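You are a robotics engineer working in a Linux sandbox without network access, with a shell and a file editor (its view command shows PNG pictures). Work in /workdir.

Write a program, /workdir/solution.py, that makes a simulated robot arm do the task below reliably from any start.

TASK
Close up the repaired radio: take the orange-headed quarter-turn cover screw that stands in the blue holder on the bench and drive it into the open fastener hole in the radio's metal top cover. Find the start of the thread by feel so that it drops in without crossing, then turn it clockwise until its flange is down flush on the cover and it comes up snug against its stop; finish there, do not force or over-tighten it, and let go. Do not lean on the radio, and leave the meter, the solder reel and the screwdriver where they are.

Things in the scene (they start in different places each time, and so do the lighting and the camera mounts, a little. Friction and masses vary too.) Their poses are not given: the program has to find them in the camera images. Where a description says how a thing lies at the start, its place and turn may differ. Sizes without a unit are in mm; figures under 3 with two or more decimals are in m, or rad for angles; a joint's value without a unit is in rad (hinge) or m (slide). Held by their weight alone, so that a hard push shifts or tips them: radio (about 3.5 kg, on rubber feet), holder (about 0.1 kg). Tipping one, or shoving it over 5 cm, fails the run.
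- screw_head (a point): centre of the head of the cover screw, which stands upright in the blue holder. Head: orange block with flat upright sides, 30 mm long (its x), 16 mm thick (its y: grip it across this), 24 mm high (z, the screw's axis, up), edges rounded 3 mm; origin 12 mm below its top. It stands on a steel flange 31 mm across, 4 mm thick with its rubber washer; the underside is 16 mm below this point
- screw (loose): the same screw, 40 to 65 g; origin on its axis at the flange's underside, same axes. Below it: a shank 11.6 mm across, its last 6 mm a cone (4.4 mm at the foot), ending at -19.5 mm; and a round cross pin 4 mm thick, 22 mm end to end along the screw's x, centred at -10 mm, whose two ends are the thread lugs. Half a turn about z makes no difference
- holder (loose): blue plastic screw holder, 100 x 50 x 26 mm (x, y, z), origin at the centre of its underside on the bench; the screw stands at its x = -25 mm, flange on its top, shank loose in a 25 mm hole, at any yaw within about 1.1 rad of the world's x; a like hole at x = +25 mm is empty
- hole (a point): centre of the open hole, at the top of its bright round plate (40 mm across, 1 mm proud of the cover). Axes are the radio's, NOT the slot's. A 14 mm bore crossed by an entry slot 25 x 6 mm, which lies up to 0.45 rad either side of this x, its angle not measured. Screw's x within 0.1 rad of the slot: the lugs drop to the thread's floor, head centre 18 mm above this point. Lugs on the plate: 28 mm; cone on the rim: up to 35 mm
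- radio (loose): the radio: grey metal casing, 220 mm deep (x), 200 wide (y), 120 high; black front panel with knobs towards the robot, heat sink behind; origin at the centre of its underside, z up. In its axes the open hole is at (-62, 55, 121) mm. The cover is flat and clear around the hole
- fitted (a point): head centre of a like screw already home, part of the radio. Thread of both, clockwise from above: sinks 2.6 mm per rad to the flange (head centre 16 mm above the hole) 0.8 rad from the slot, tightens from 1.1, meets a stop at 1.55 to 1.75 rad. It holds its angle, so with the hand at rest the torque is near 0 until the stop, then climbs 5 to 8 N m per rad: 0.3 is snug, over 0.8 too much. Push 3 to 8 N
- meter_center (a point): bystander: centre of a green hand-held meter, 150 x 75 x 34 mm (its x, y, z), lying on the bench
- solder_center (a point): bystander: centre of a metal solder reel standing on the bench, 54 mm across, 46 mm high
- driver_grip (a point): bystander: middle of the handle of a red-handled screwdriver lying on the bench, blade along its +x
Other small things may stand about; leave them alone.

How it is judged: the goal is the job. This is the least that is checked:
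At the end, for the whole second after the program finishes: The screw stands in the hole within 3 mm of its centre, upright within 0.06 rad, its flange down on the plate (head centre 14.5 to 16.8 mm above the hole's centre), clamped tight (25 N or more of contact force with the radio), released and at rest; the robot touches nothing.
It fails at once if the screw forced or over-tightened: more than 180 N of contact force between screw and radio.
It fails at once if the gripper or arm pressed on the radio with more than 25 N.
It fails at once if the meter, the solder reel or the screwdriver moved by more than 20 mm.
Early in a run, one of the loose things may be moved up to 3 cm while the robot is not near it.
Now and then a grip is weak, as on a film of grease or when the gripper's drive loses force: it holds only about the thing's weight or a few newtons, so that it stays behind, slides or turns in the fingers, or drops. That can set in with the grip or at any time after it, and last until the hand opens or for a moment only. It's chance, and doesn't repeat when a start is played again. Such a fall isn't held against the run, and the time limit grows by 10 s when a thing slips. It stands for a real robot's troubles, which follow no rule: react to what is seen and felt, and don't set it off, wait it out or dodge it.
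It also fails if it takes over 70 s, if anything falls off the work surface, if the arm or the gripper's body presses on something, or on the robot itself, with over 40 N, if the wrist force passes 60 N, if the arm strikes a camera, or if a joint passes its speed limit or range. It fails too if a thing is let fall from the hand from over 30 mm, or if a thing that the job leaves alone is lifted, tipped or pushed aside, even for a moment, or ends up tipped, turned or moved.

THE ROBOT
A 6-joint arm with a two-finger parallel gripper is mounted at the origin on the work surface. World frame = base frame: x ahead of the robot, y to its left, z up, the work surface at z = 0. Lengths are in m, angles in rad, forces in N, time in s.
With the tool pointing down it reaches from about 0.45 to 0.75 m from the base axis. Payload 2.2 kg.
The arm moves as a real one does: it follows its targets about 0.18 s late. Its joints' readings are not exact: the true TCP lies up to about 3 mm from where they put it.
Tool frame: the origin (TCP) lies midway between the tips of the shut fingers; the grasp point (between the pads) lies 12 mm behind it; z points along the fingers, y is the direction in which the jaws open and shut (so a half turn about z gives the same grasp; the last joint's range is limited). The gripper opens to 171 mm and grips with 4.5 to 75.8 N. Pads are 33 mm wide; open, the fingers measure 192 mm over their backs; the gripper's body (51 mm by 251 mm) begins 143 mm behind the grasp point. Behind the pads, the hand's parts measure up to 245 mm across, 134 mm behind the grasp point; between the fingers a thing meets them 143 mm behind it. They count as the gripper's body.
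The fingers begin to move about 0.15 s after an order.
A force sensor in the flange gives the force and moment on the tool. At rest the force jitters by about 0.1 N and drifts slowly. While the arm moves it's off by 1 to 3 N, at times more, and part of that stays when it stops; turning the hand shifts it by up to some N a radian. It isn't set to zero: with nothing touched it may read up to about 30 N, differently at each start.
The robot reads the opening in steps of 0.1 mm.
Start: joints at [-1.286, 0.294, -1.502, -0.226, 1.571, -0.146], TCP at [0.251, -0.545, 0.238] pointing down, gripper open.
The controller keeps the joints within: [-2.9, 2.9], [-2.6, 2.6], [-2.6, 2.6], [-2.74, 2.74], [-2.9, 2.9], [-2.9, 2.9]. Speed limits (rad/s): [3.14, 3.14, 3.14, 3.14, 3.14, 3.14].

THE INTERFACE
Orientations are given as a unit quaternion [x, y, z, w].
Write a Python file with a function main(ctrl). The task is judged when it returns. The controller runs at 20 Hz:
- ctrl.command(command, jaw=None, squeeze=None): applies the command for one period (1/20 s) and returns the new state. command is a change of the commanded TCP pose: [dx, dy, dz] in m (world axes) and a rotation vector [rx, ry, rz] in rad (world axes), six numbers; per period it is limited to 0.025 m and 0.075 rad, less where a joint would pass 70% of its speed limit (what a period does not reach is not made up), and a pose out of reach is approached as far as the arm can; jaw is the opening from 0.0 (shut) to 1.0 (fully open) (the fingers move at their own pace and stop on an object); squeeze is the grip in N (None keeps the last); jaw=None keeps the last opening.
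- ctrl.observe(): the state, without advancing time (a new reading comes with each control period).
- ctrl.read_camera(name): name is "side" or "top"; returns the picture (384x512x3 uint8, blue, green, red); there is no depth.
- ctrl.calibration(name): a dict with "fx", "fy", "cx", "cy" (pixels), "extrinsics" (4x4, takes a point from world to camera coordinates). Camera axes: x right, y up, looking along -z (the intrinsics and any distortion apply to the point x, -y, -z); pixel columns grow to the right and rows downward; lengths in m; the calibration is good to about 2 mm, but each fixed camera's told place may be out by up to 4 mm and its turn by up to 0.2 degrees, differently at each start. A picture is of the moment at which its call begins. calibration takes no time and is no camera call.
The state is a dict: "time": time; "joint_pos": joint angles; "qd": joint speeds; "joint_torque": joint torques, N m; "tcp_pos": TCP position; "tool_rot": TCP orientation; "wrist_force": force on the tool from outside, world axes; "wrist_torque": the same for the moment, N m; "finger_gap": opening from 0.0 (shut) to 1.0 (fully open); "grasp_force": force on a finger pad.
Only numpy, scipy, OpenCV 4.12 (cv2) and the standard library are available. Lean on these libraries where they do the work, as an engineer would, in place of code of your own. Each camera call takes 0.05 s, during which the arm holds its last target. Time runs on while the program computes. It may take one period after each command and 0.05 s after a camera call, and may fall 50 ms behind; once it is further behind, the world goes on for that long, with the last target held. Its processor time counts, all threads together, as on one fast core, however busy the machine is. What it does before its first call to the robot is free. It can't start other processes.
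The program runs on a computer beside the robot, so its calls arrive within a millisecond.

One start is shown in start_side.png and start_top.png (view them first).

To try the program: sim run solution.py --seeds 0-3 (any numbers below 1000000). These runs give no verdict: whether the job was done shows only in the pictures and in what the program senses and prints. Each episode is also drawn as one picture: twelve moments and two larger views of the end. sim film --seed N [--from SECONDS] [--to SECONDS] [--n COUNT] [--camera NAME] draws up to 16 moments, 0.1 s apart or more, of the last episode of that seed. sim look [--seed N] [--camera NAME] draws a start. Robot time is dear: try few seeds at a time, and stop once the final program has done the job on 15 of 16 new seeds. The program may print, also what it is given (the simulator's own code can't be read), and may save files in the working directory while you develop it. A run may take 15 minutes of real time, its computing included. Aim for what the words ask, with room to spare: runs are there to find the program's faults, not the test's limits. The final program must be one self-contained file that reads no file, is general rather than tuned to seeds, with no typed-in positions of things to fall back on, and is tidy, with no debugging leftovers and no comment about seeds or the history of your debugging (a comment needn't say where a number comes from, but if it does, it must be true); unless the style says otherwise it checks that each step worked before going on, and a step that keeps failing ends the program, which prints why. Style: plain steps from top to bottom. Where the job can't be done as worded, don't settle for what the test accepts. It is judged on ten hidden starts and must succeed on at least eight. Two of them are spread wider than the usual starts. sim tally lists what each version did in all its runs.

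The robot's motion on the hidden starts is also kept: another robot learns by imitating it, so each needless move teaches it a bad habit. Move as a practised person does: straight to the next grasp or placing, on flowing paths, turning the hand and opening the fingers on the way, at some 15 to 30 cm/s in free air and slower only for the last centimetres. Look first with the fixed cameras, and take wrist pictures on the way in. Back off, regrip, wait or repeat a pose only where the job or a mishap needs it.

View /workdir/start_side.png

View /workdir/start_top.png

```bash
cd /workdir; ls -la; sim --help; sim run --help; sim look --help; sim film --help; nproc; python3 -c "import cv2,scipy;print(cv2.__version__,scipy.__version__)"
```

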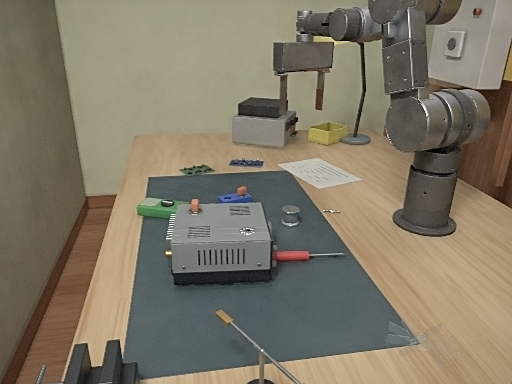

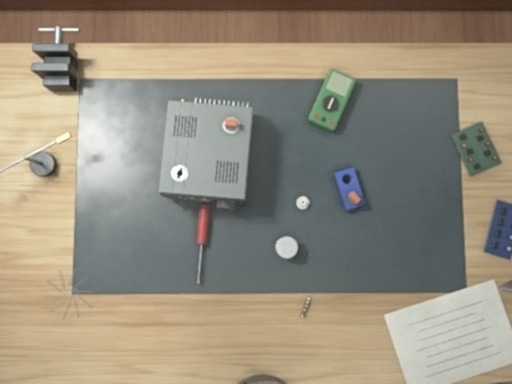

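```text
total 508
drwxr-xr-x  3 agent agent   4096 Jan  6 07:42 .
drwxr-xr-x 23 root  root    4096 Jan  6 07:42 ..
drwxr-xr-x  2 agent agent   4096 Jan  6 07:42 pics
-rw-r--r--  1 agent agent 272360 Jan  1  1970 start_side.png
-rw-r--r--  1 agent agent 232464 Jan  1  1970 start_top.png
usage: sim [-h] {run,look,film,tally} ...

positional arguments:
  {run,look,film,tally}

options:
  -h, --help            show this help message and exit
usage: sim run [-h] [--seeds SEEDS] [--film] program

positional arguments:
  program

options:
  -h, --help     show this help message and exit
  --seeds SEEDS
  --film
usage: sim look [-h] [--seed SEED] [--camera CAMERA]

options:
  -h, --help       show this help message and exit
  --seed SEED
  --camera CAMERA
usage: sim film [-h] [--seed SEED] [--from START] [--to STOP] [--n N]
                [--camera CAMERA]

options:
  -h, --help       show this help message and exit
  --seed SEED
  --from START
  --to STOP
  --n N
  --camera CAMERA
4
4.12.0 1.16.1
```

```bash
cd /workdir; mkdir -p data; cat > cap.py <<'E'
import numpy as np, cv2, pickle, time, os
def main(ctrl):
    d={n:ctrl.calibration(n) for n in("top","side")}
    im={n:[ctrl.read_camera(n) for _ in range(3)] for n in("top","side")}
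    s=ctrl.observe()
    print(d); print(s)
    k=len(os.listdir('/workdir/data'))
    pickle.dump((d,im,s),open('/workdir/data/c_%d.pkl'%time.time_ns(),'wb'))
E
sim run cap.py --seeds 0-5; ls data pics
```

```text
seed 0: ran (1.6 s)
  peaks (forces smoothed over 0.04 s; joint_speed as a share of its limit): {'wrist_N': 0.11, 'joint_speed': 0.0}
  printed:
    {'top': {'fx': 482.26145504504296, 'fy': 482.26145504504296, 'cx': 262.2547513633185, 'cy': 191.81773737154563, 'extrinsics': array([[-0.00591957, -0.99998017,  0.00214962, -0.01027929],
           [ 0.99424661, -0.00565569,  0.10696585, -0.5464323 ],
           [-0.10695157,  0.00277045,  0.99426037, -1.18665867],
           [ 0.        ,  0.        ,  0.        ,  1.        ]])}, 'side': {'fx': 418.2299863713274, 'fy': 418.2299863713274, 'cx': 252.75087862853542, 'cy': 198.59363420916407, 'extrinsics': array([[-0.98492989,  0.17206776,  0.0174873 ,  0.53394731],
           [-0.04925613, -0.37598617,  0.92531521, -0.07406226],
           [ 0.1657919 ,  0.91050924,  0.37879541, -1.26434731],
           [ 0.        ,  0.        ,  0.        ,  1.        ]])}}
    {'time': 0.3, 'joint_pos': array([-1.28636353,  0.2943059 , -1.5124486 , -0.22029993,  1.57090731,
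           -0.1462997 ]), 'qd': array([-0.00090126,  0.00084294,  0.00016434,  0.00011574, -0.00149434,
           -0.00039418]), 'joint_torque': array([ 1.36961733e-04, -4.62806058e+01,  2.78969779e+01, -6.27570018e+00,
           -3.62030596e-02, -1.46343156e-02]), 'tcp_pos': array([ 0.24895327, -0.53976574,  0.23220142]), 'tool_rot': array([ 0.84185772, -0.53964274, -0.00586838, -0.00518258]), 'wrist_force': array([  4.11379248,   7.73555358, -13.20487006]), 'wrist_torque': array([ 0.23301579, -0.02158446,  0.0734731 ]), 'grasp_force': 0.0, 'finger_gap': 0.9998249912495626}
seed 1: ran (1.6 s)
  peaks (forces smoothed over 0.04 s; joint_speed as a share of its limit): {'wrist_N': 0.11, 'joint_speed': 0.0}
  printed:
    {'top': {'fx': 482.26145504504296, 'fy': 482.26145504504296, 'cx': 262.2547513633185, 'cy': 191.81773737154563, 'extrinsics': array([[-2.01368023e-02, -9.99795669e-01, -1.76917424e-03,
             1.00470424e-02],
           [ 9.93030122e-01, -2.02060091e-02,  1.16115866e-01,
            -5.44906849e-01],
           [-1.16127888e-01,  5.81358929e-04,  9.93234099e-01,
            -1.20583523e+00],
           [ 0.00000000e+00,  0.00000000e+00,  0.00000000e+00,
             1.00000000e+00]])}, 'side': {'fx': 418.2299863713274, 'fy': 418.2299863713274, 'cx': 252.75087862853542, 'cy': 198.59363420916407, 'extrinsics': array([[-0.98122295,  0.19166104, -0.02162315,  0.529111  ],
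           [-0.09400588, -0.37732979,  0.92129535, -0.04538504],
           [ 0.16841737,  0.90602885,  0.38826192, -1.2853347 ],
           [ 0.        ,  0.        ,  0.        ,  1.        ]])}}
    {'time': 0.3, 'joint_pos': array([-1.28636583,  0.29430374, -1.51244558, -0.22029469,  1.57090921,
           -0.14629864]), 'qd': array([-7.46280778e-04, -7.35955700e-06,  1.65953007e-04, -6.08462313e-04,
           -1.64707448e-03, -1.26254038e-04]), 'joint_torque': array([ 4.86570822e-03, -4.62619869e+01,  2.78834791e+01, -6.24627021e+00,
           -2.40894392e-02, -1.67092052e-02]), 'tcp_pos': array([ 0.24895252, -0.53976583,  0.23220305]), 'tool_rot': array([ 0.84185681, -0.53964416, -0.00586778, -0.00518331]), 'wrist_force': array([ 0.91534161, -7.83510003, -3.34418759]), 'wrist_torque': array([ 0.00999236, -0.0133894 , -0.01467194]), 'grasp_force': 0.0, 'finger_gap': 0.9998249912495626}
seed 2: ran (1.6 s)
  peaks (forces smoothed over 0.04 s; joint_speed as a share of its limit): {'wrist_N': 0.11, 'joint_speed': 0.0}
  printed:
    {'top': {'fx': 482.26145504504296, 'fy': 482.26145504504296, 'cx': 262.2547513633185, 'cy': 191.81773737154563, 'extrinsics': array([[ 0.01486799, -0.99952811,  0.02687935, -0.02244765],
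           [ 0.99373083,  0.01775013,  0.11038105, -0.54821938],
           [-0.11080608,  0.02506969,  0.9935258 , -1.21076399],
           [ 0.        ,  0.        ,  0.        ,  1.        ]])}, 'side': {'fx': 418.2299863713274, 'fy': 418.2299863713274, 'cx': 252.75087862853542, 'cy': 198.59363420916407, 'extrinsics': array([[-0.98728754,  0.15886318,  0.00508068,  0.54834207],
           [-0.05909041, -0.39652815,  0.91611885, -0.06677105],
           [ 0.14755218,  0.9041725 ,  0.40087459, -1.28548737],
           [ 0.        ,  0.        ,  0.        ,  1.        ]])}}
    {'time': 0.3, 'joint_pos': array([-1.28636551,  0.29430747, -1.51244907, -0.22029987,  1.57090611,
           -0.14629866]), 'qd': array([-1.15321277e-03,  5.28820483e-05, -2.65993086e-04, -8.24167319e-04,
           -1.11945680e-03, -7.20919214e-04]), 'joint_torque': array([ 7.75906396e-03, -4.62865984e+01,  2.78985749e+01, -6.24952172e+00,
           -3.50985699e-02, -2.46554111e-02]), 'tcp_pos': array([ 0.24895174, -0.53976602,  0.23220025]), 'tool_rot': array([ 0.84185689, -0.53964401, -0.00586957, -0.00518282]), 'wrist_force': array([ -0.19009381,  -3.04244206, -11.52448885]), 'wrist_torque': array([ 0.0698933 , -0.16331028,  0.04068243]), 'grasp_force': 0.0, 'finger_gap': 0.9998249912495626}
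seed 3: ran (1.6 s)
  peaks (forces smoothed over 0.04 s; joint_speed as a share of its limit): {'wrist_N': 0.11, 'joint_speed': 0.0}
  printed:
    {'top': {'fx': 482.26145504504296, 'fy': 482.26145504504296, 'cx': 262.2547513633185, 'cy': 191.81773737154563, 'extrinsics': array([[ 0.02328718, -0.99968503, -0.00935637,  0.00268485],
           [ 0.99640819,  0.02244665,  0.08165093, -0.52603019],
           [-0.08141519, -0.01122418,  0.99661707, -1.22654728],
           [ 0.        ,  0.        ,  0.        ,  1.        ]])}, 'side': {'fx': 418.2299863713274, 'fy': 418.2299863713274, 'cx': 252.75087862853542, 'cy': 198.59363420916407, 'extrinsics': array([[-0.98553853,  0.16926125,  0.00802766,  0.51855318],
           [-0.05323958, -0.35427181,  0.93362575, -0.09110036],
           [ 0.16087063,  0.91969675,  0.35815991, -1.2759214 ],
           [ 0.        ,  0.        ,  0.        ,  1.        ]])}}
    {'time': 0.3, 'joint_pos': array([-1.28636385,  0.29430414, -1.51244853, -0.22029775,  1.57090668,
           -0.14629701]), 'qd': array([-1.52853677e-03, -6.53001500e-05,  5.04305335e-04, -8.51659156e-04,
           -1.28047829e-03, -2.40643707e-04]), 'joint_torque': array([ 3.55132730e-02, -4.62750356e+01,  2.79032717e+01, -6.23903466e+00,
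           -2.34319286e-02, -2.83309560e-02]), 'tcp_pos': array([ 0.24895277, -0.53976538,  0.23220201]), 'tool_rot': array([ 0.8418569 , -0.53964401, -0.00586873, -0.00518245]), 'wrist_force': array([3.59812527, 0.2739345 , 0.63383637]), 'wrist_torque': array([ 0.00199123, -0.03589943,  0.02426556]), 'grasp_force': 0.0, 'finger_gap': 0.9998249912495626}
seed 4: ran (1.6 s)
  peaks (forces smoothed over 0.04 s; joint_speed as a share of its limit): {'wrist_N': 0.11, 'joint_speed': 0.0}
  printed:
    {'top': {'fx': 482.26145504504296, 'fy': 482.26145504504296, 'cx': 262.2547513633185, 'cy': 191.81773737154563, 'extrinsics': array([[ 1.33093608e-02, -9.99810839e-01, -1.41826062e-02,
            -4.79559712e-04],
           [ 9.92796827e-01,  1.15243306e-02,  1.19254561e-01,
            -5.49764634e-01],
           [-1.19068557e-01, -1.56676484e-02,  9.92762410e-01,
            -1.20842068e+00],
           [ 0.00000000e+00,  0.00000000e+00,  0.00000000e+00,
             1.00000000e+00]])}, 'side': {'fx': 418.2299863713274, 'fy': 418.2299863713274, 'cx': 252.75087862853542, 'cy': 198.59363420916407, 'extrinsics': array([[-0.97700575,  0.21313818,  0.00564571,  0.50942129],
           [-0.07865392, -0.38490116,  0.91960027, -0.07002496],
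           [ 0.19817497,  0.8980107 ,  0.3928148 , -1.28627701],
           [ 0.        ,  0.        ,  0.        ,  1.        ]])}}
    {'time': 0.3, 'joint_pos': array([-1.28636498,  0.29430544, -1.51244761, -0.22029773,  1.57090728,
           -0.14630226]), 'qd': array([-0.00095239,  0.00027569,  0.00043096, -0.00087734, -0.00156058,
           -0.00029729]), 'joint_torque': array([ 1.07253157e-02, -4.62872607e+01,  2.78742129e+01, -6.27969480e+00,
           -1.33153708e-02, -7.23233757e-03]), 'tcp_pos': array([ 0.2489524 , -0.53976584,  0.23220171]), 'tool_rot': array([ 0.84185801, -0.53964228, -0.00586866, -0.00518282]), 'wrist_force': array([-9.35035487, -1.28277396, -2.69691732]), 'wrist_torque': array([-0.06293236,  0.26205287,  0.06457969]), 'grasp_force': 0.0, 'finger_gap': 0.9998249912495626}
seed 5: ran (1.6 s)
  peaks (forces smoothed over 0.04 s; joint_speed as a share of its limit): {'wrist_N': 0.11, 'joint_speed': 0.0}
  printed:
    {'top': {'fx': 482.26145504504296, 'fy': 482.26145504504296, 'cx': 262.2547513633185, 'cy': 191.81773737154563, 'extrinsics': array([[-0.0148246 , -0.99974199,  0.01721026, -0.00324338],
           [ 0.99469647, -0.01299337,  0.1020299 , -0.53563412],
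           [-0.10177996,  0.01863154,  0.99463245, -1.20407139],
           [ 0.        ,  0.        ,  0.        ,  1.        ]])}, 'side': {'fx': 418.2299863713274, 'fy': 418.2299863713274, 'cx': 252.75087862853542, 'cy': 198.59363420916407, 'extrinsics': array([[-0.98299157,  0.18200296, -0.02454584,  0.52719003],
           [-0.09050527, -0.36378572,  0.92707537, -0.071894  ],
           [ 0.15980104,  0.9135288 ,  0.37407052, -1.27527937],
           [ 0.        ,  0.        ,  0.        ,  1.        ]])}}
    {'time': 0.3, 'joint_pos': array([-1.2863637 ,  0.29430394, -1.51244889, -0.22029757,  1.57090695,
           -0.14629969]), 'qd': array([-0.00142983, -0.00022781,  0.00108806, -0.00087826, -0.00160798,
            0.00048153]), 'joint_torque': array([ 2.09167468e-02, -4.63016923e+01,  2.78720643e+01, -6.23345833e+00,
           -1.67327945e-02, -4.42900940e-03]), 'tcp_pos': array([ 0.24895288, -0.53976515,  0.23220192]), 'tool_rot': array([ 0.84185767, -0.53964282, -0.00586876, -0.00518266]), 'wrist_force': array([ 1.69581057, -9.48567837, -1.90990844]), 'wrist_torque': array([-0.65578021, -0.07426466, -0.26004748]), 'grasp_force': 0.0, 'finger_gap': 0.9998249912495626}
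6 run
data:
c_1799221522613132682.pkl
c_1799221522828071526.pkl
c_1799221522830303828.pkl
c_1799221522834578821.pkl
c_1799221526021830900.pkl
c_1799221526114370257.pkl

pics:
```

```bash
cd /workdir; cat > v.py <<'E'
import pickle,glob,cv2,numpy as np
fs=sorted(glob.glob('data/c_*.pkl'))
D=[pickle.load(open(f,'rb')) for f in fs]
t=[d[1]['top'][0] for d in D]; s=[d[1]['side'][0] for d in D]
cv2.imwrite('pics/t.png',np.vstack([np.hstack(t[:3]),np.hstack(t[3:6])]))
cv2.imwrite('pics/s.png',np.vstack([np.hstack(s[:3]),np.hstack(s[3:6])]))
print([np.std(d[1]['top'][0].astype(float)-d[1]['top'][1]) for d in D])
E
python3 v.py
```

View /workdir/pics/t.png

View /workdir/pics/s.png

```text
[np.float64(2.0689483859833517), np.float64(1.945358152614138), np.float64(1.9105543144530197), np.float64(1.945521509910146), np.float64(2.08420928791127), np.float64(2.056373685479459)]
```

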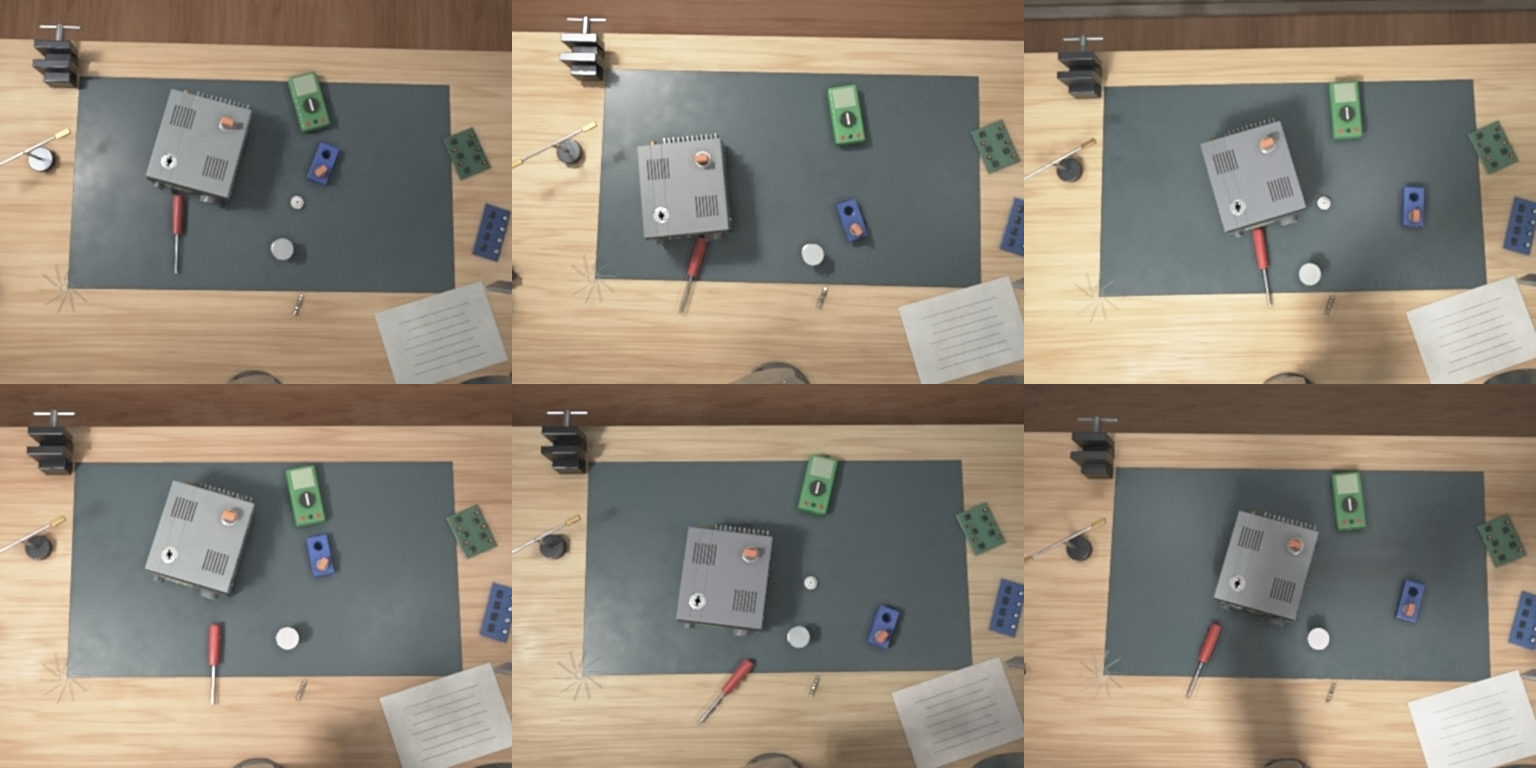

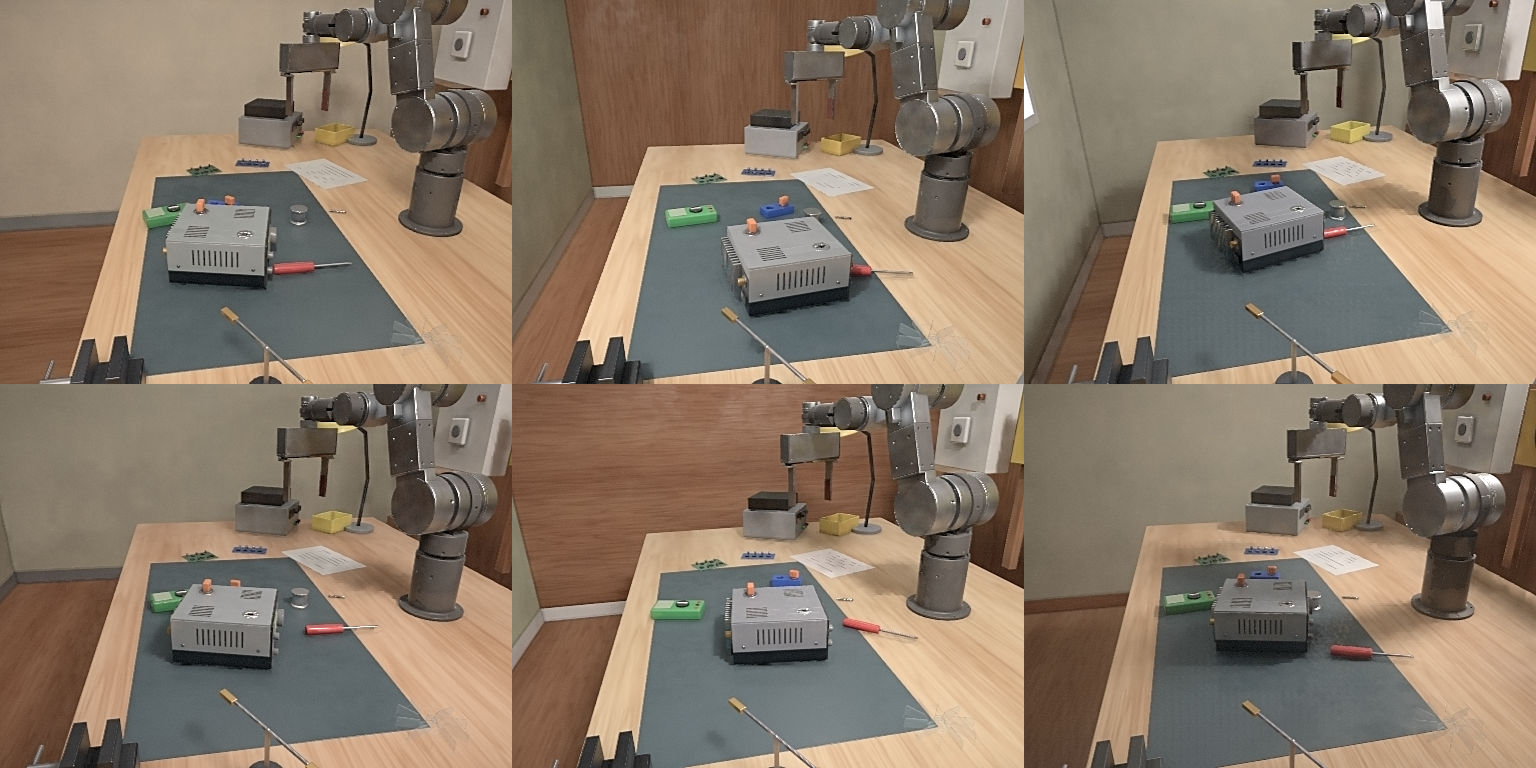

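```bash
cd /workdir; cat > v.py <<'E'
import pickle,glob,cv2,numpy as np
fs=sorted(glob.glob('data/c_*.pkl'))
D=[pickle.load(open(f,'rb')) for f in fs]
H=[(169,161),(149,215),(214,207),(169,170),(186,217),(213,198)]
S=[(321,170),(343,228),(391,214),(323,178),(371,251),(386,224)]
HS=[(251,228),(309,246),(275,209),(252,230),(292,227),(265,222)]
def crop(im,c,r=16): return cv2.resize(im[c[1]-r:c[1]+r,c[0]-r:c[0]+r],(256,256),interpolation=cv2.INTER_CUBIC)
rows=[np.hstack([crop(np.mean(d[1][n],0).astype('u1'),c) for d,c in zip(D,C)]) for n,C in(('top',H),('top',S),('side',HS))]
cv2.imwrite('pics/t.png',np.vstack(rows))
for d in D:
  print([np.linalg.inv(d[0][n]['extrinsics'])[:3,3] for n in('top','side')])
E
python3 v.py
```

View /workdir/pics/t.png

```text
[array([0.41095624, 0.01764739, 1.26404168]), array([0.72710223, 1.04871437, 0.5737035 ])]
[array([4.24218680e-01, 7.24626808e-04, 1.26537393e+00]), array([0.71146228, 1.05341552, 0.53787477])]
[array([ 4.01280132e-01, -2.64380196e-04,  1.26096677e+00]), array([0.73138209, 1.04601522, 0.55230059])]
[array([ 0.4163126 , -0.01008196,  1.23831939]), array([0.73187119, 1.03147841, 0.53812259])]
[array([0.41019495, 0.01223146, 1.252315  ]), array([0.71550753, 1.04290028, 0.5566359 ])]
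[array([ 0.40192606, -0.01307691,  1.26522977]), array([0.7471077 , 1.0195607 , 0.56678757])]
```

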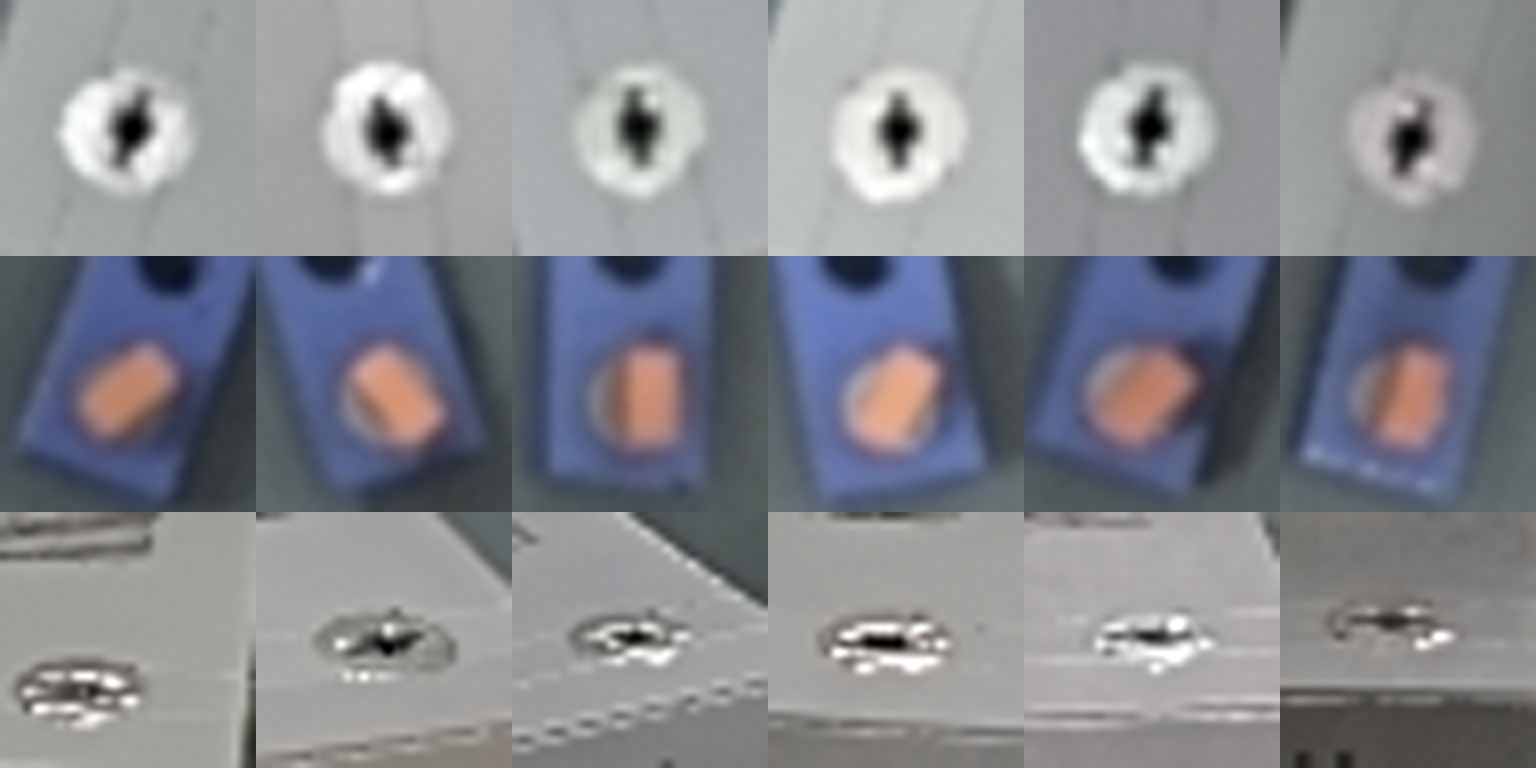

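```bash
cd /workdir; cat > vis.py <<'E'
import cv2
import numpy as np
from scipy.optimize import least_squares
from scipy.special import expit

HOLE_Z=0.121
class Camera:
    def __init__(self, c):
        self.f = np.array([c["fx"], -c["fy"]])
        self.c = np.array([c["cx"], c["cy"]])
        pose = np.linalg.inv(c["extrinsics"])
        self.rot, self.pos = pose[:3, :3], pose[:3, 3]
    def project(self, p):
        q = (np.asarray(p) - self.pos) @ self.rot
        return self.c + self.f * q[..., :2] / -q[..., 2:]
    def on_plane(self, pix, z):
        n = (np.asarray(pix, float) - self.c) / self.f
        ray = np.concatenate([n, -np.ones_like(n[..., :1])], -1) @ self.rot.T
        return self.pos[:2] + ray[..., :2] * (z - self.pos[2]) / ray[..., 2:]

def box_distance(xy, pose, half, r):
    c, s = np.cos(pose[2]), np.sin(pose[2])
    q = np.abs((xy - pose[:2]) @ np.array([[c, -s], [s, c]])) - np.array(half) + r
    return np.linalg.norm(np.maximum(q, 0), axis=-1) + np.minimum(q.max(-1), 0) - r

def inside(d, blur=0.0011): return expit(-d/blur)

def patch(image, centre, radius):
    v,u=np.mgrid[-radius:radius+1,-radius:radius+1]
    keep=u*u+v*v<=radius*radius
    pix=np.stack([u[keep],v[keep]],1)+np.rint(centre).astype(int)
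    pix=np.clip(pix,0,[511,383])
    return pix,image[pix[:,1],pix[:,0]].astype(float)

def fit(layers, colours, guess, yaws):
    def res(p):
        A=np.column_stack([np.ones(len(colours)),*layers(p)])
        return (A@np.linalg.lstsq(A,colours,rcond=None)[0]-colours).ravel()
    start=min(([*guess,y] for y in yaws),key=lambda p:np.sum(res(np.array(p))**2))
    r=least_squares(res,start,x_scale=[1e-3,1e-3,.1],xtol=1e-4,ftol=1e-4,max_nfev=12)
    return r.x, np.sqrt(np.mean(r.fun**2))

def orange_blobs(im):
    hsv=cv2.cvtColor(im,cv2.COLOR_BGR2HSV)
    m=cv2.inRange(hsv,(4,85,80),(16,255,255))
    blue=cv2.inRange(hsv,(100,80,40),(130,255,255))
    n,lab,st,cen=cv2.connectedComponentsWithStats(m)
    out=[]
    for s,c in zip(st[1:],cen[1:]):
        if 35<s[4]<220:
            out.append((patch(blue,c,14)[1].mean()/255,c,s[4]))
    return out

def find_screw(cam,im):
    b=max(orange_blobs(im),key=lambda b:b[0])
    pix,col=patch(im,b[1],9)
    top=0.054
    planes=np.array([cam.on_plane(pix,z) for z in top-np.array([.0015,.008,.016,.024,.025])])
    def layers(p):
        d=box_distance(planes[:4],p,(.015,.008),.003)
        head=inside(d.min(0))
        fl=inside(np.linalg.norm(planes[4]-p[:2],axis=1)-.0155)
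        return inside(d[0]),head,fl*(1-head)
    return fit(layers,col,cam.on_plane(b[1],top-.008),np.arange(-1.5,1.6,.4)),b

def find_hole(cam,im):
    g=im.min(2).astype('f4')
    core=cv2.blur(im.max(2).astype('f4'),(3,3))
    k=np.zeros((15,15),'u1'); cv2.circle(k,(7,7),7,1,1)
    ring=cv2.erode(cv2.blur(g,(3,3)),k)
    sc=(ring-core)/(ring+core+40)
    _,best,_,loc=cv2.minMaxLoc(sc)
    s2=sc.copy(); cv2.circle(s2,loc,8,-1,-1)
    pix,col=patch(im.mean(2),loc,7)
    xy=cam.on_plane(pix,HOLE_Z)
    def layers(p):
        r=np.linalg.norm(xy-p[:2],axis=1)
        slot=inside(box_distance(xy,p,(.0125,.003),.0005),.0008)
        bore=inside(r-.007,.0008)
        return bore,slot*(1-bore)
    return fit(layers,col,cam.on_plane(loc,HOLE_Z),np.arange(-1.5,1.6,.25)),best,s2.max(),loc
if __name__=="__main__":
    import pickle,glob,time
    np.set_printoptions(precision=4,suppress=True)
    for f in sorted(glob.glob('data/c_*.pkl')):
        d,im,s=pickle.load(open(f,'rb')); cam=Camera(d['top'])
        for i in im['top']:
            t=time.time(); a=find_screw(cam,i); t1=time.time(); b=find_hole(cam,i)
            print(a,b,'%.3f %.3f'%(t1-t,time.time()-t1))
        print(orange_blobs(i))
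E
OMP_NUM_THREADS=1 python3 vis.py | sed 's/np.float64//g;s/array//g;s/np.int32//g'
```

```text
((([ 0.6052, -0.161 , -0.8859]), (11.376686833104097)), ((0.5889070146818923), ([320.619 , 170.9762]), (42))) ((([ 0.6099,  0.2131, -0.2904]), (20.113301044933674)), 0.6515004634857178, np.float32(0.21346706), (169, 161)) 0.012 0.023
((([ 0.605 , -0.161 , -0.8839]), (11.02139497219194)), ((0.5856443719412724), ([320.475, 170.925]), (40))) ((([ 0.6099,  0.213 , -0.2893]), (19.984932947558814)), 0.6518803834915161, np.float32(0.2142857), (169, 161)) 0.008 0.019
((([ 0.6052, -0.1611, -0.8811]), (11.443936244208176)), ((0.5970636215334421), ([320.65 , 170.875]), (40))) ((([ 0.6099,  0.213 , -0.2916]), (20.091061048393897)), 0.6509937047958374, np.float32(0.22238164), (169, 161)) 0.008 0.018
[((0.0), ([92.4615, 60.2051]), (39)), ((0.0), ([214.    ,  69.0476]), (42)), ((0.0), ([267.8308,  69.4279]), (201)), ((0.0), ([337.0755,  72.3208]), (106)), ((0.0), ([468.3243,  87.2162]), (37)), ((0.0), ([227.1507, 121.6438]), (73)), ((0.0), ([ 56.9231, 160.3269]), (52)), ((0.0), ([501.06, 156.26]), (50)), ((0.5970636215334421), ([320.65 , 170.875]), (40)), ((0.0), ([499.4706, 173.3529]), (51)), ((0.0), ([ 38.    , 182.1818]), (99)), ((0.0), ([505.525, 184.925]), (40)), ((0.0), ([466.6364, 217.6136]), (44)), ((0.0), ([463.5   , 234.3636]), (44)), ((0.0016313213703099511), ([462.3759, 247.6992]), (133)), ((0.0), ([472.3378, 272.527 ]), (74)), ((0.0), ([ 31.5913, 295.7478]), (115)), ((0.0), ([398.1951, 298.7439]), (82)), ((0.0), ([504.8908, 319.6379]), (174)), ((0.0), ([507.83, 336.53]), (100)), ((0.0), ([500.8286, 368.1829]), (175)), ((0.0), ([452.1282, 381.8462]), (39))]
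((([ 0.4347, -0.1928,  0.6875]), (10.174333126971083)), ((0.47145187601957583), ([343.975, 229.325]), (40))) ((([0.4561, 0.2818, 0.3099]), (18.50026383640078)), 0.667673647403717, np.float32(0.20431557), (149, 215)) 0.008 0.018
((([ 0.4347, -0.1928,  0.6868]), (10.170236784534998)), ((0.46655791190864604), ([344.    , 229.4146]), (41))) ((([0.4561, 0.2818, 0.3104]), (18.706919796567366)), 0.667386531829834, np.float32(0.21355933), (149, 215)) 0.007 0.020
((([ 0.4347, -0.1928,  0.6834]), (10.052589985593672)), ((0.46655791190864604), ([344.    , 229.4146]), (41))) ((([0.4561, 0.2818, 0.3111]), (18.5684008540858)), 0.6656587719917297, np.float32(0.21273711), (149, 215)) 0.013 0.020
[((0.0), ([503.619 ,  71.9524]), (42)), ((0.0), ([75.8547, 83.0256]), (117)), ((0.0), ([71.551 , 93.2959]), (98)), ((0.0), ([189.4444, 158.8194]), (72)), ((0.46655791190864604), ([344.    , 229.4146]), (41)), ((0.0), ([278.    , 319.5227]), (44)), ((0.0), ([140.925, 329.25 ]), (80))]
((([ 0.4773, -0.325 , -0.0462]), (8.737068457446732)), ((0.4274061990212072), ([390.8095, 215.2381]), (42))) ((([0.5019, 0.116 , 0.1453]), (15.190476655552645)), 0.5679785013198853, np.float32(0.1658228), (213, 206)) 0.007 0.018
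((([ 0.4772, -0.325 , -0.0491]), (8.711120995520407)), ((0.41924959216965746), ([390.9286, 215.3333]), (42))) ((([0.5019, 0.116 , 0.1442]), (15.450438013561337)), 0.5699597597122192, np.float32(0.1710362), (213, 206)) 0.007 0.017
((([ 0.4773, -0.325 , -0.0487]), (8.75104153839478)), ((0.4159869494290375), ([390.775, 215.325]), (40))) ((([0.5019, 0.116 , 0.1452]), (15.241827502599245)), 0.5742397308349609, np.float32(0.1694809), (213, 206)) 0.008 0.018
[((0.0), ([493.72,  64.46]), (50)), ((0.0), ([243.0667, 142.1733]), (75)), ((0.0), ([468.8197, 184.8934]), (122)), ((0.4159869494290375), ([390.775, 215.325]), (40)), ((0.0), ([468.5185, 234.0926]), (54)), ((0.0), ([508.0488, 301.7561]), (41)), ((0.0), ([290.6212, 304.4091]), (132)), ((0.0), ([385.3875, 374.5375]), (160))]
((([0.8867, 0.433 , 0.0135]), (10.970463081427555)), ((0.0), ([84.4516, 60.5645]), (62))) ((([0.5895, 0.205 , 0.0026]), (17.090986857462944)), 0.6523125767707825, np.float32(0.21960297), (169, 170)) 0.012 0.019
((([ 0.8849,  0.0424, -1.5644]), (2.631515137727501)), ((0.0), ([239.56,  59.04]), (50))) ((([0.5895, 0.205 , 0.0008]), (17.16355411962795)), 0.6555866599082947, np.float32(0.21450906), (169, 170)) 0.007 0.019
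((([0.8861, 0.4298, 0.0727]), (11.363139421969452)), ((0.0), ([84.9841, 60.7143]), (63))) ((([0.5895, 0.205 , 0.0025]), (17.294548491869897)), 0.652035117149353, np.float32(0.22002472), (169, 170)) 0.013 0.019
[((0.0), ([84.9841, 60.7143]), (63)), ((0.0), ([81.95, 70.94]), (100)), ((0.0), ([56.4533, 89.24  ]), (75)), ((0.0), ([228.9733, 130.6933]), (75)), ((0.0), ([503.0891, 145.5149]), (101)), ((0.0), ([355.7045, 313.4545]), (44)), ((0.0), ([340.6296, 323.5556]), (54)), ((0.0), ([366.6667, 329.5632]), (87)), ((0.0), ([330.7018, 343.1228]), (57)), ((0.0), ([  8.2436, 370.7179]), (78)), ((0.0), ([502.8947, 371.4649]), (114))]
((([ 0.3792, -0.2746, -0.7597]), (14.080059045808506)), ((0.4502446982055465), ([369.5814, 251.9302]), (43))) ((([ 0.471,  0.172, -0.208]), (18.76620842130404)), 0.6554307341575623, np.float32(0.1869225), (185, 216)) 0.008 0.020
((([ 0.3792, -0.2747, -0.7442]), (13.91236960995022)), ((0.4567699836867863), ([369.5814, 251.9302]), (43))) ((([ 0.471 ,  0.172 , -0.2051]), (18.86018133758679)), 0.6630587577819824, np.float32(0.18130311), (185, 216)) 0.007 0.017
((([ 0.3792, -0.2747, -0.7501]), (14.006861496019097)), ((0.44861337683523655), ([369.5814, 251.9302]), (43))) ((([ 0.471 ,  0.172 , -0.2089]), (18.916667806846526)), 0.6671408414840698, np.float32(0.18393236), (185, 216)) 0.007 0.018
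[((0.0), ([464.6596, 102.3617]), (94)), ((0.0), ([238.4875, 168.4875]), (80)), ((0.44861337683523655), ([369.5814, 251.9302]), (43)), ((0.0), ([222.236 , 299.3354]), (161))]
((([ 0.4662, -0.3058, -0.324 ]), (9.06614775735922)), ((0.40293637846655794), ([385.5, 225. ]), (38))) ((([ 0.5205,  0.1224, -0.3586]), (15.701959491163898)), 0.5945399403572083, np.float32(0.11516853), (213, 199)) 0.008 0.018
((([ 0.4661, -0.3057, -0.3282]), (8.982321881755098)), ((0.4094616639477977), ([385.4324, 225.0811]), (37))) ((([ 0.5206,  0.1224, -0.3535]), (15.57858712300261)), 0.584545910358429, np.float32(0.10851648), (213, 199)) 0.007 0.018
((([ 0.4662, -0.3058, -0.3234]), (8.990271317387858)), ((0.401305057096248), ([385.4324, 225.0811]), (37))) ((([ 0.5205,  0.1224, -0.3558]), (15.69231467265704)), 0.5889168977737427, np.float32(0.11156742), (213, 199)) 0.008 0.018
[((0.0), ([113.4728,  57.75  ]), (184)), ((0.0), ([221.6316,  57.1754]), (57)), ((0.0), ([380.2071,  60.6667]), (198)), ((0.0), ([496.0896,  60.2836]), (67)), ((0.0), ([ 18.9884, 131.0116]), (172)), ((0.0), ([ 74.7805, 144.3659]), (41)), ((0.0), ([ 23.0228, 144.032 ]), (219)), ((0.0), ([ 16.6   , 151.2095]), (105)), ((0.0), ([271.0921, 159.8289]), (76)), ((0.0), ([ 56.4881, 197.1548]), (84)), ((0.0), ([ 16.9383, 222.0123]), (81)), ((0.0), ([ 65.5238, 222.9841]), (63)), ((0.401305057096248), ([385.4324, 225.0811]), (37)), ((0.0), ([ 30.3333, 235.103 ]), (165)), ((0.04730831973898858), ([488.8016, 269.119 ]), (126)), ((0.0), ([ 34.8224, 273.6636]), (107)), ((0.0), ([487.7333, 280.24  ]), (75)), ((0.0), ([132.7447, 296.5957]), (47)), ((0.0), ([259.5595, 301.3571]), (84)), ((0.0), ([219.8053, 313.115 ]), (113)), ((0.0), ([ 45.8909, 314.5818]), (55)), ((0.0), ([ 87.0841, 335.1963]), (107)), ((0.0), ([300.0794, 343.5714]), (63)), ((0.0), ([140.3759, 354.3684]), (133)), ((0.0), ([305.35  , 382.6167]), (60))]
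```

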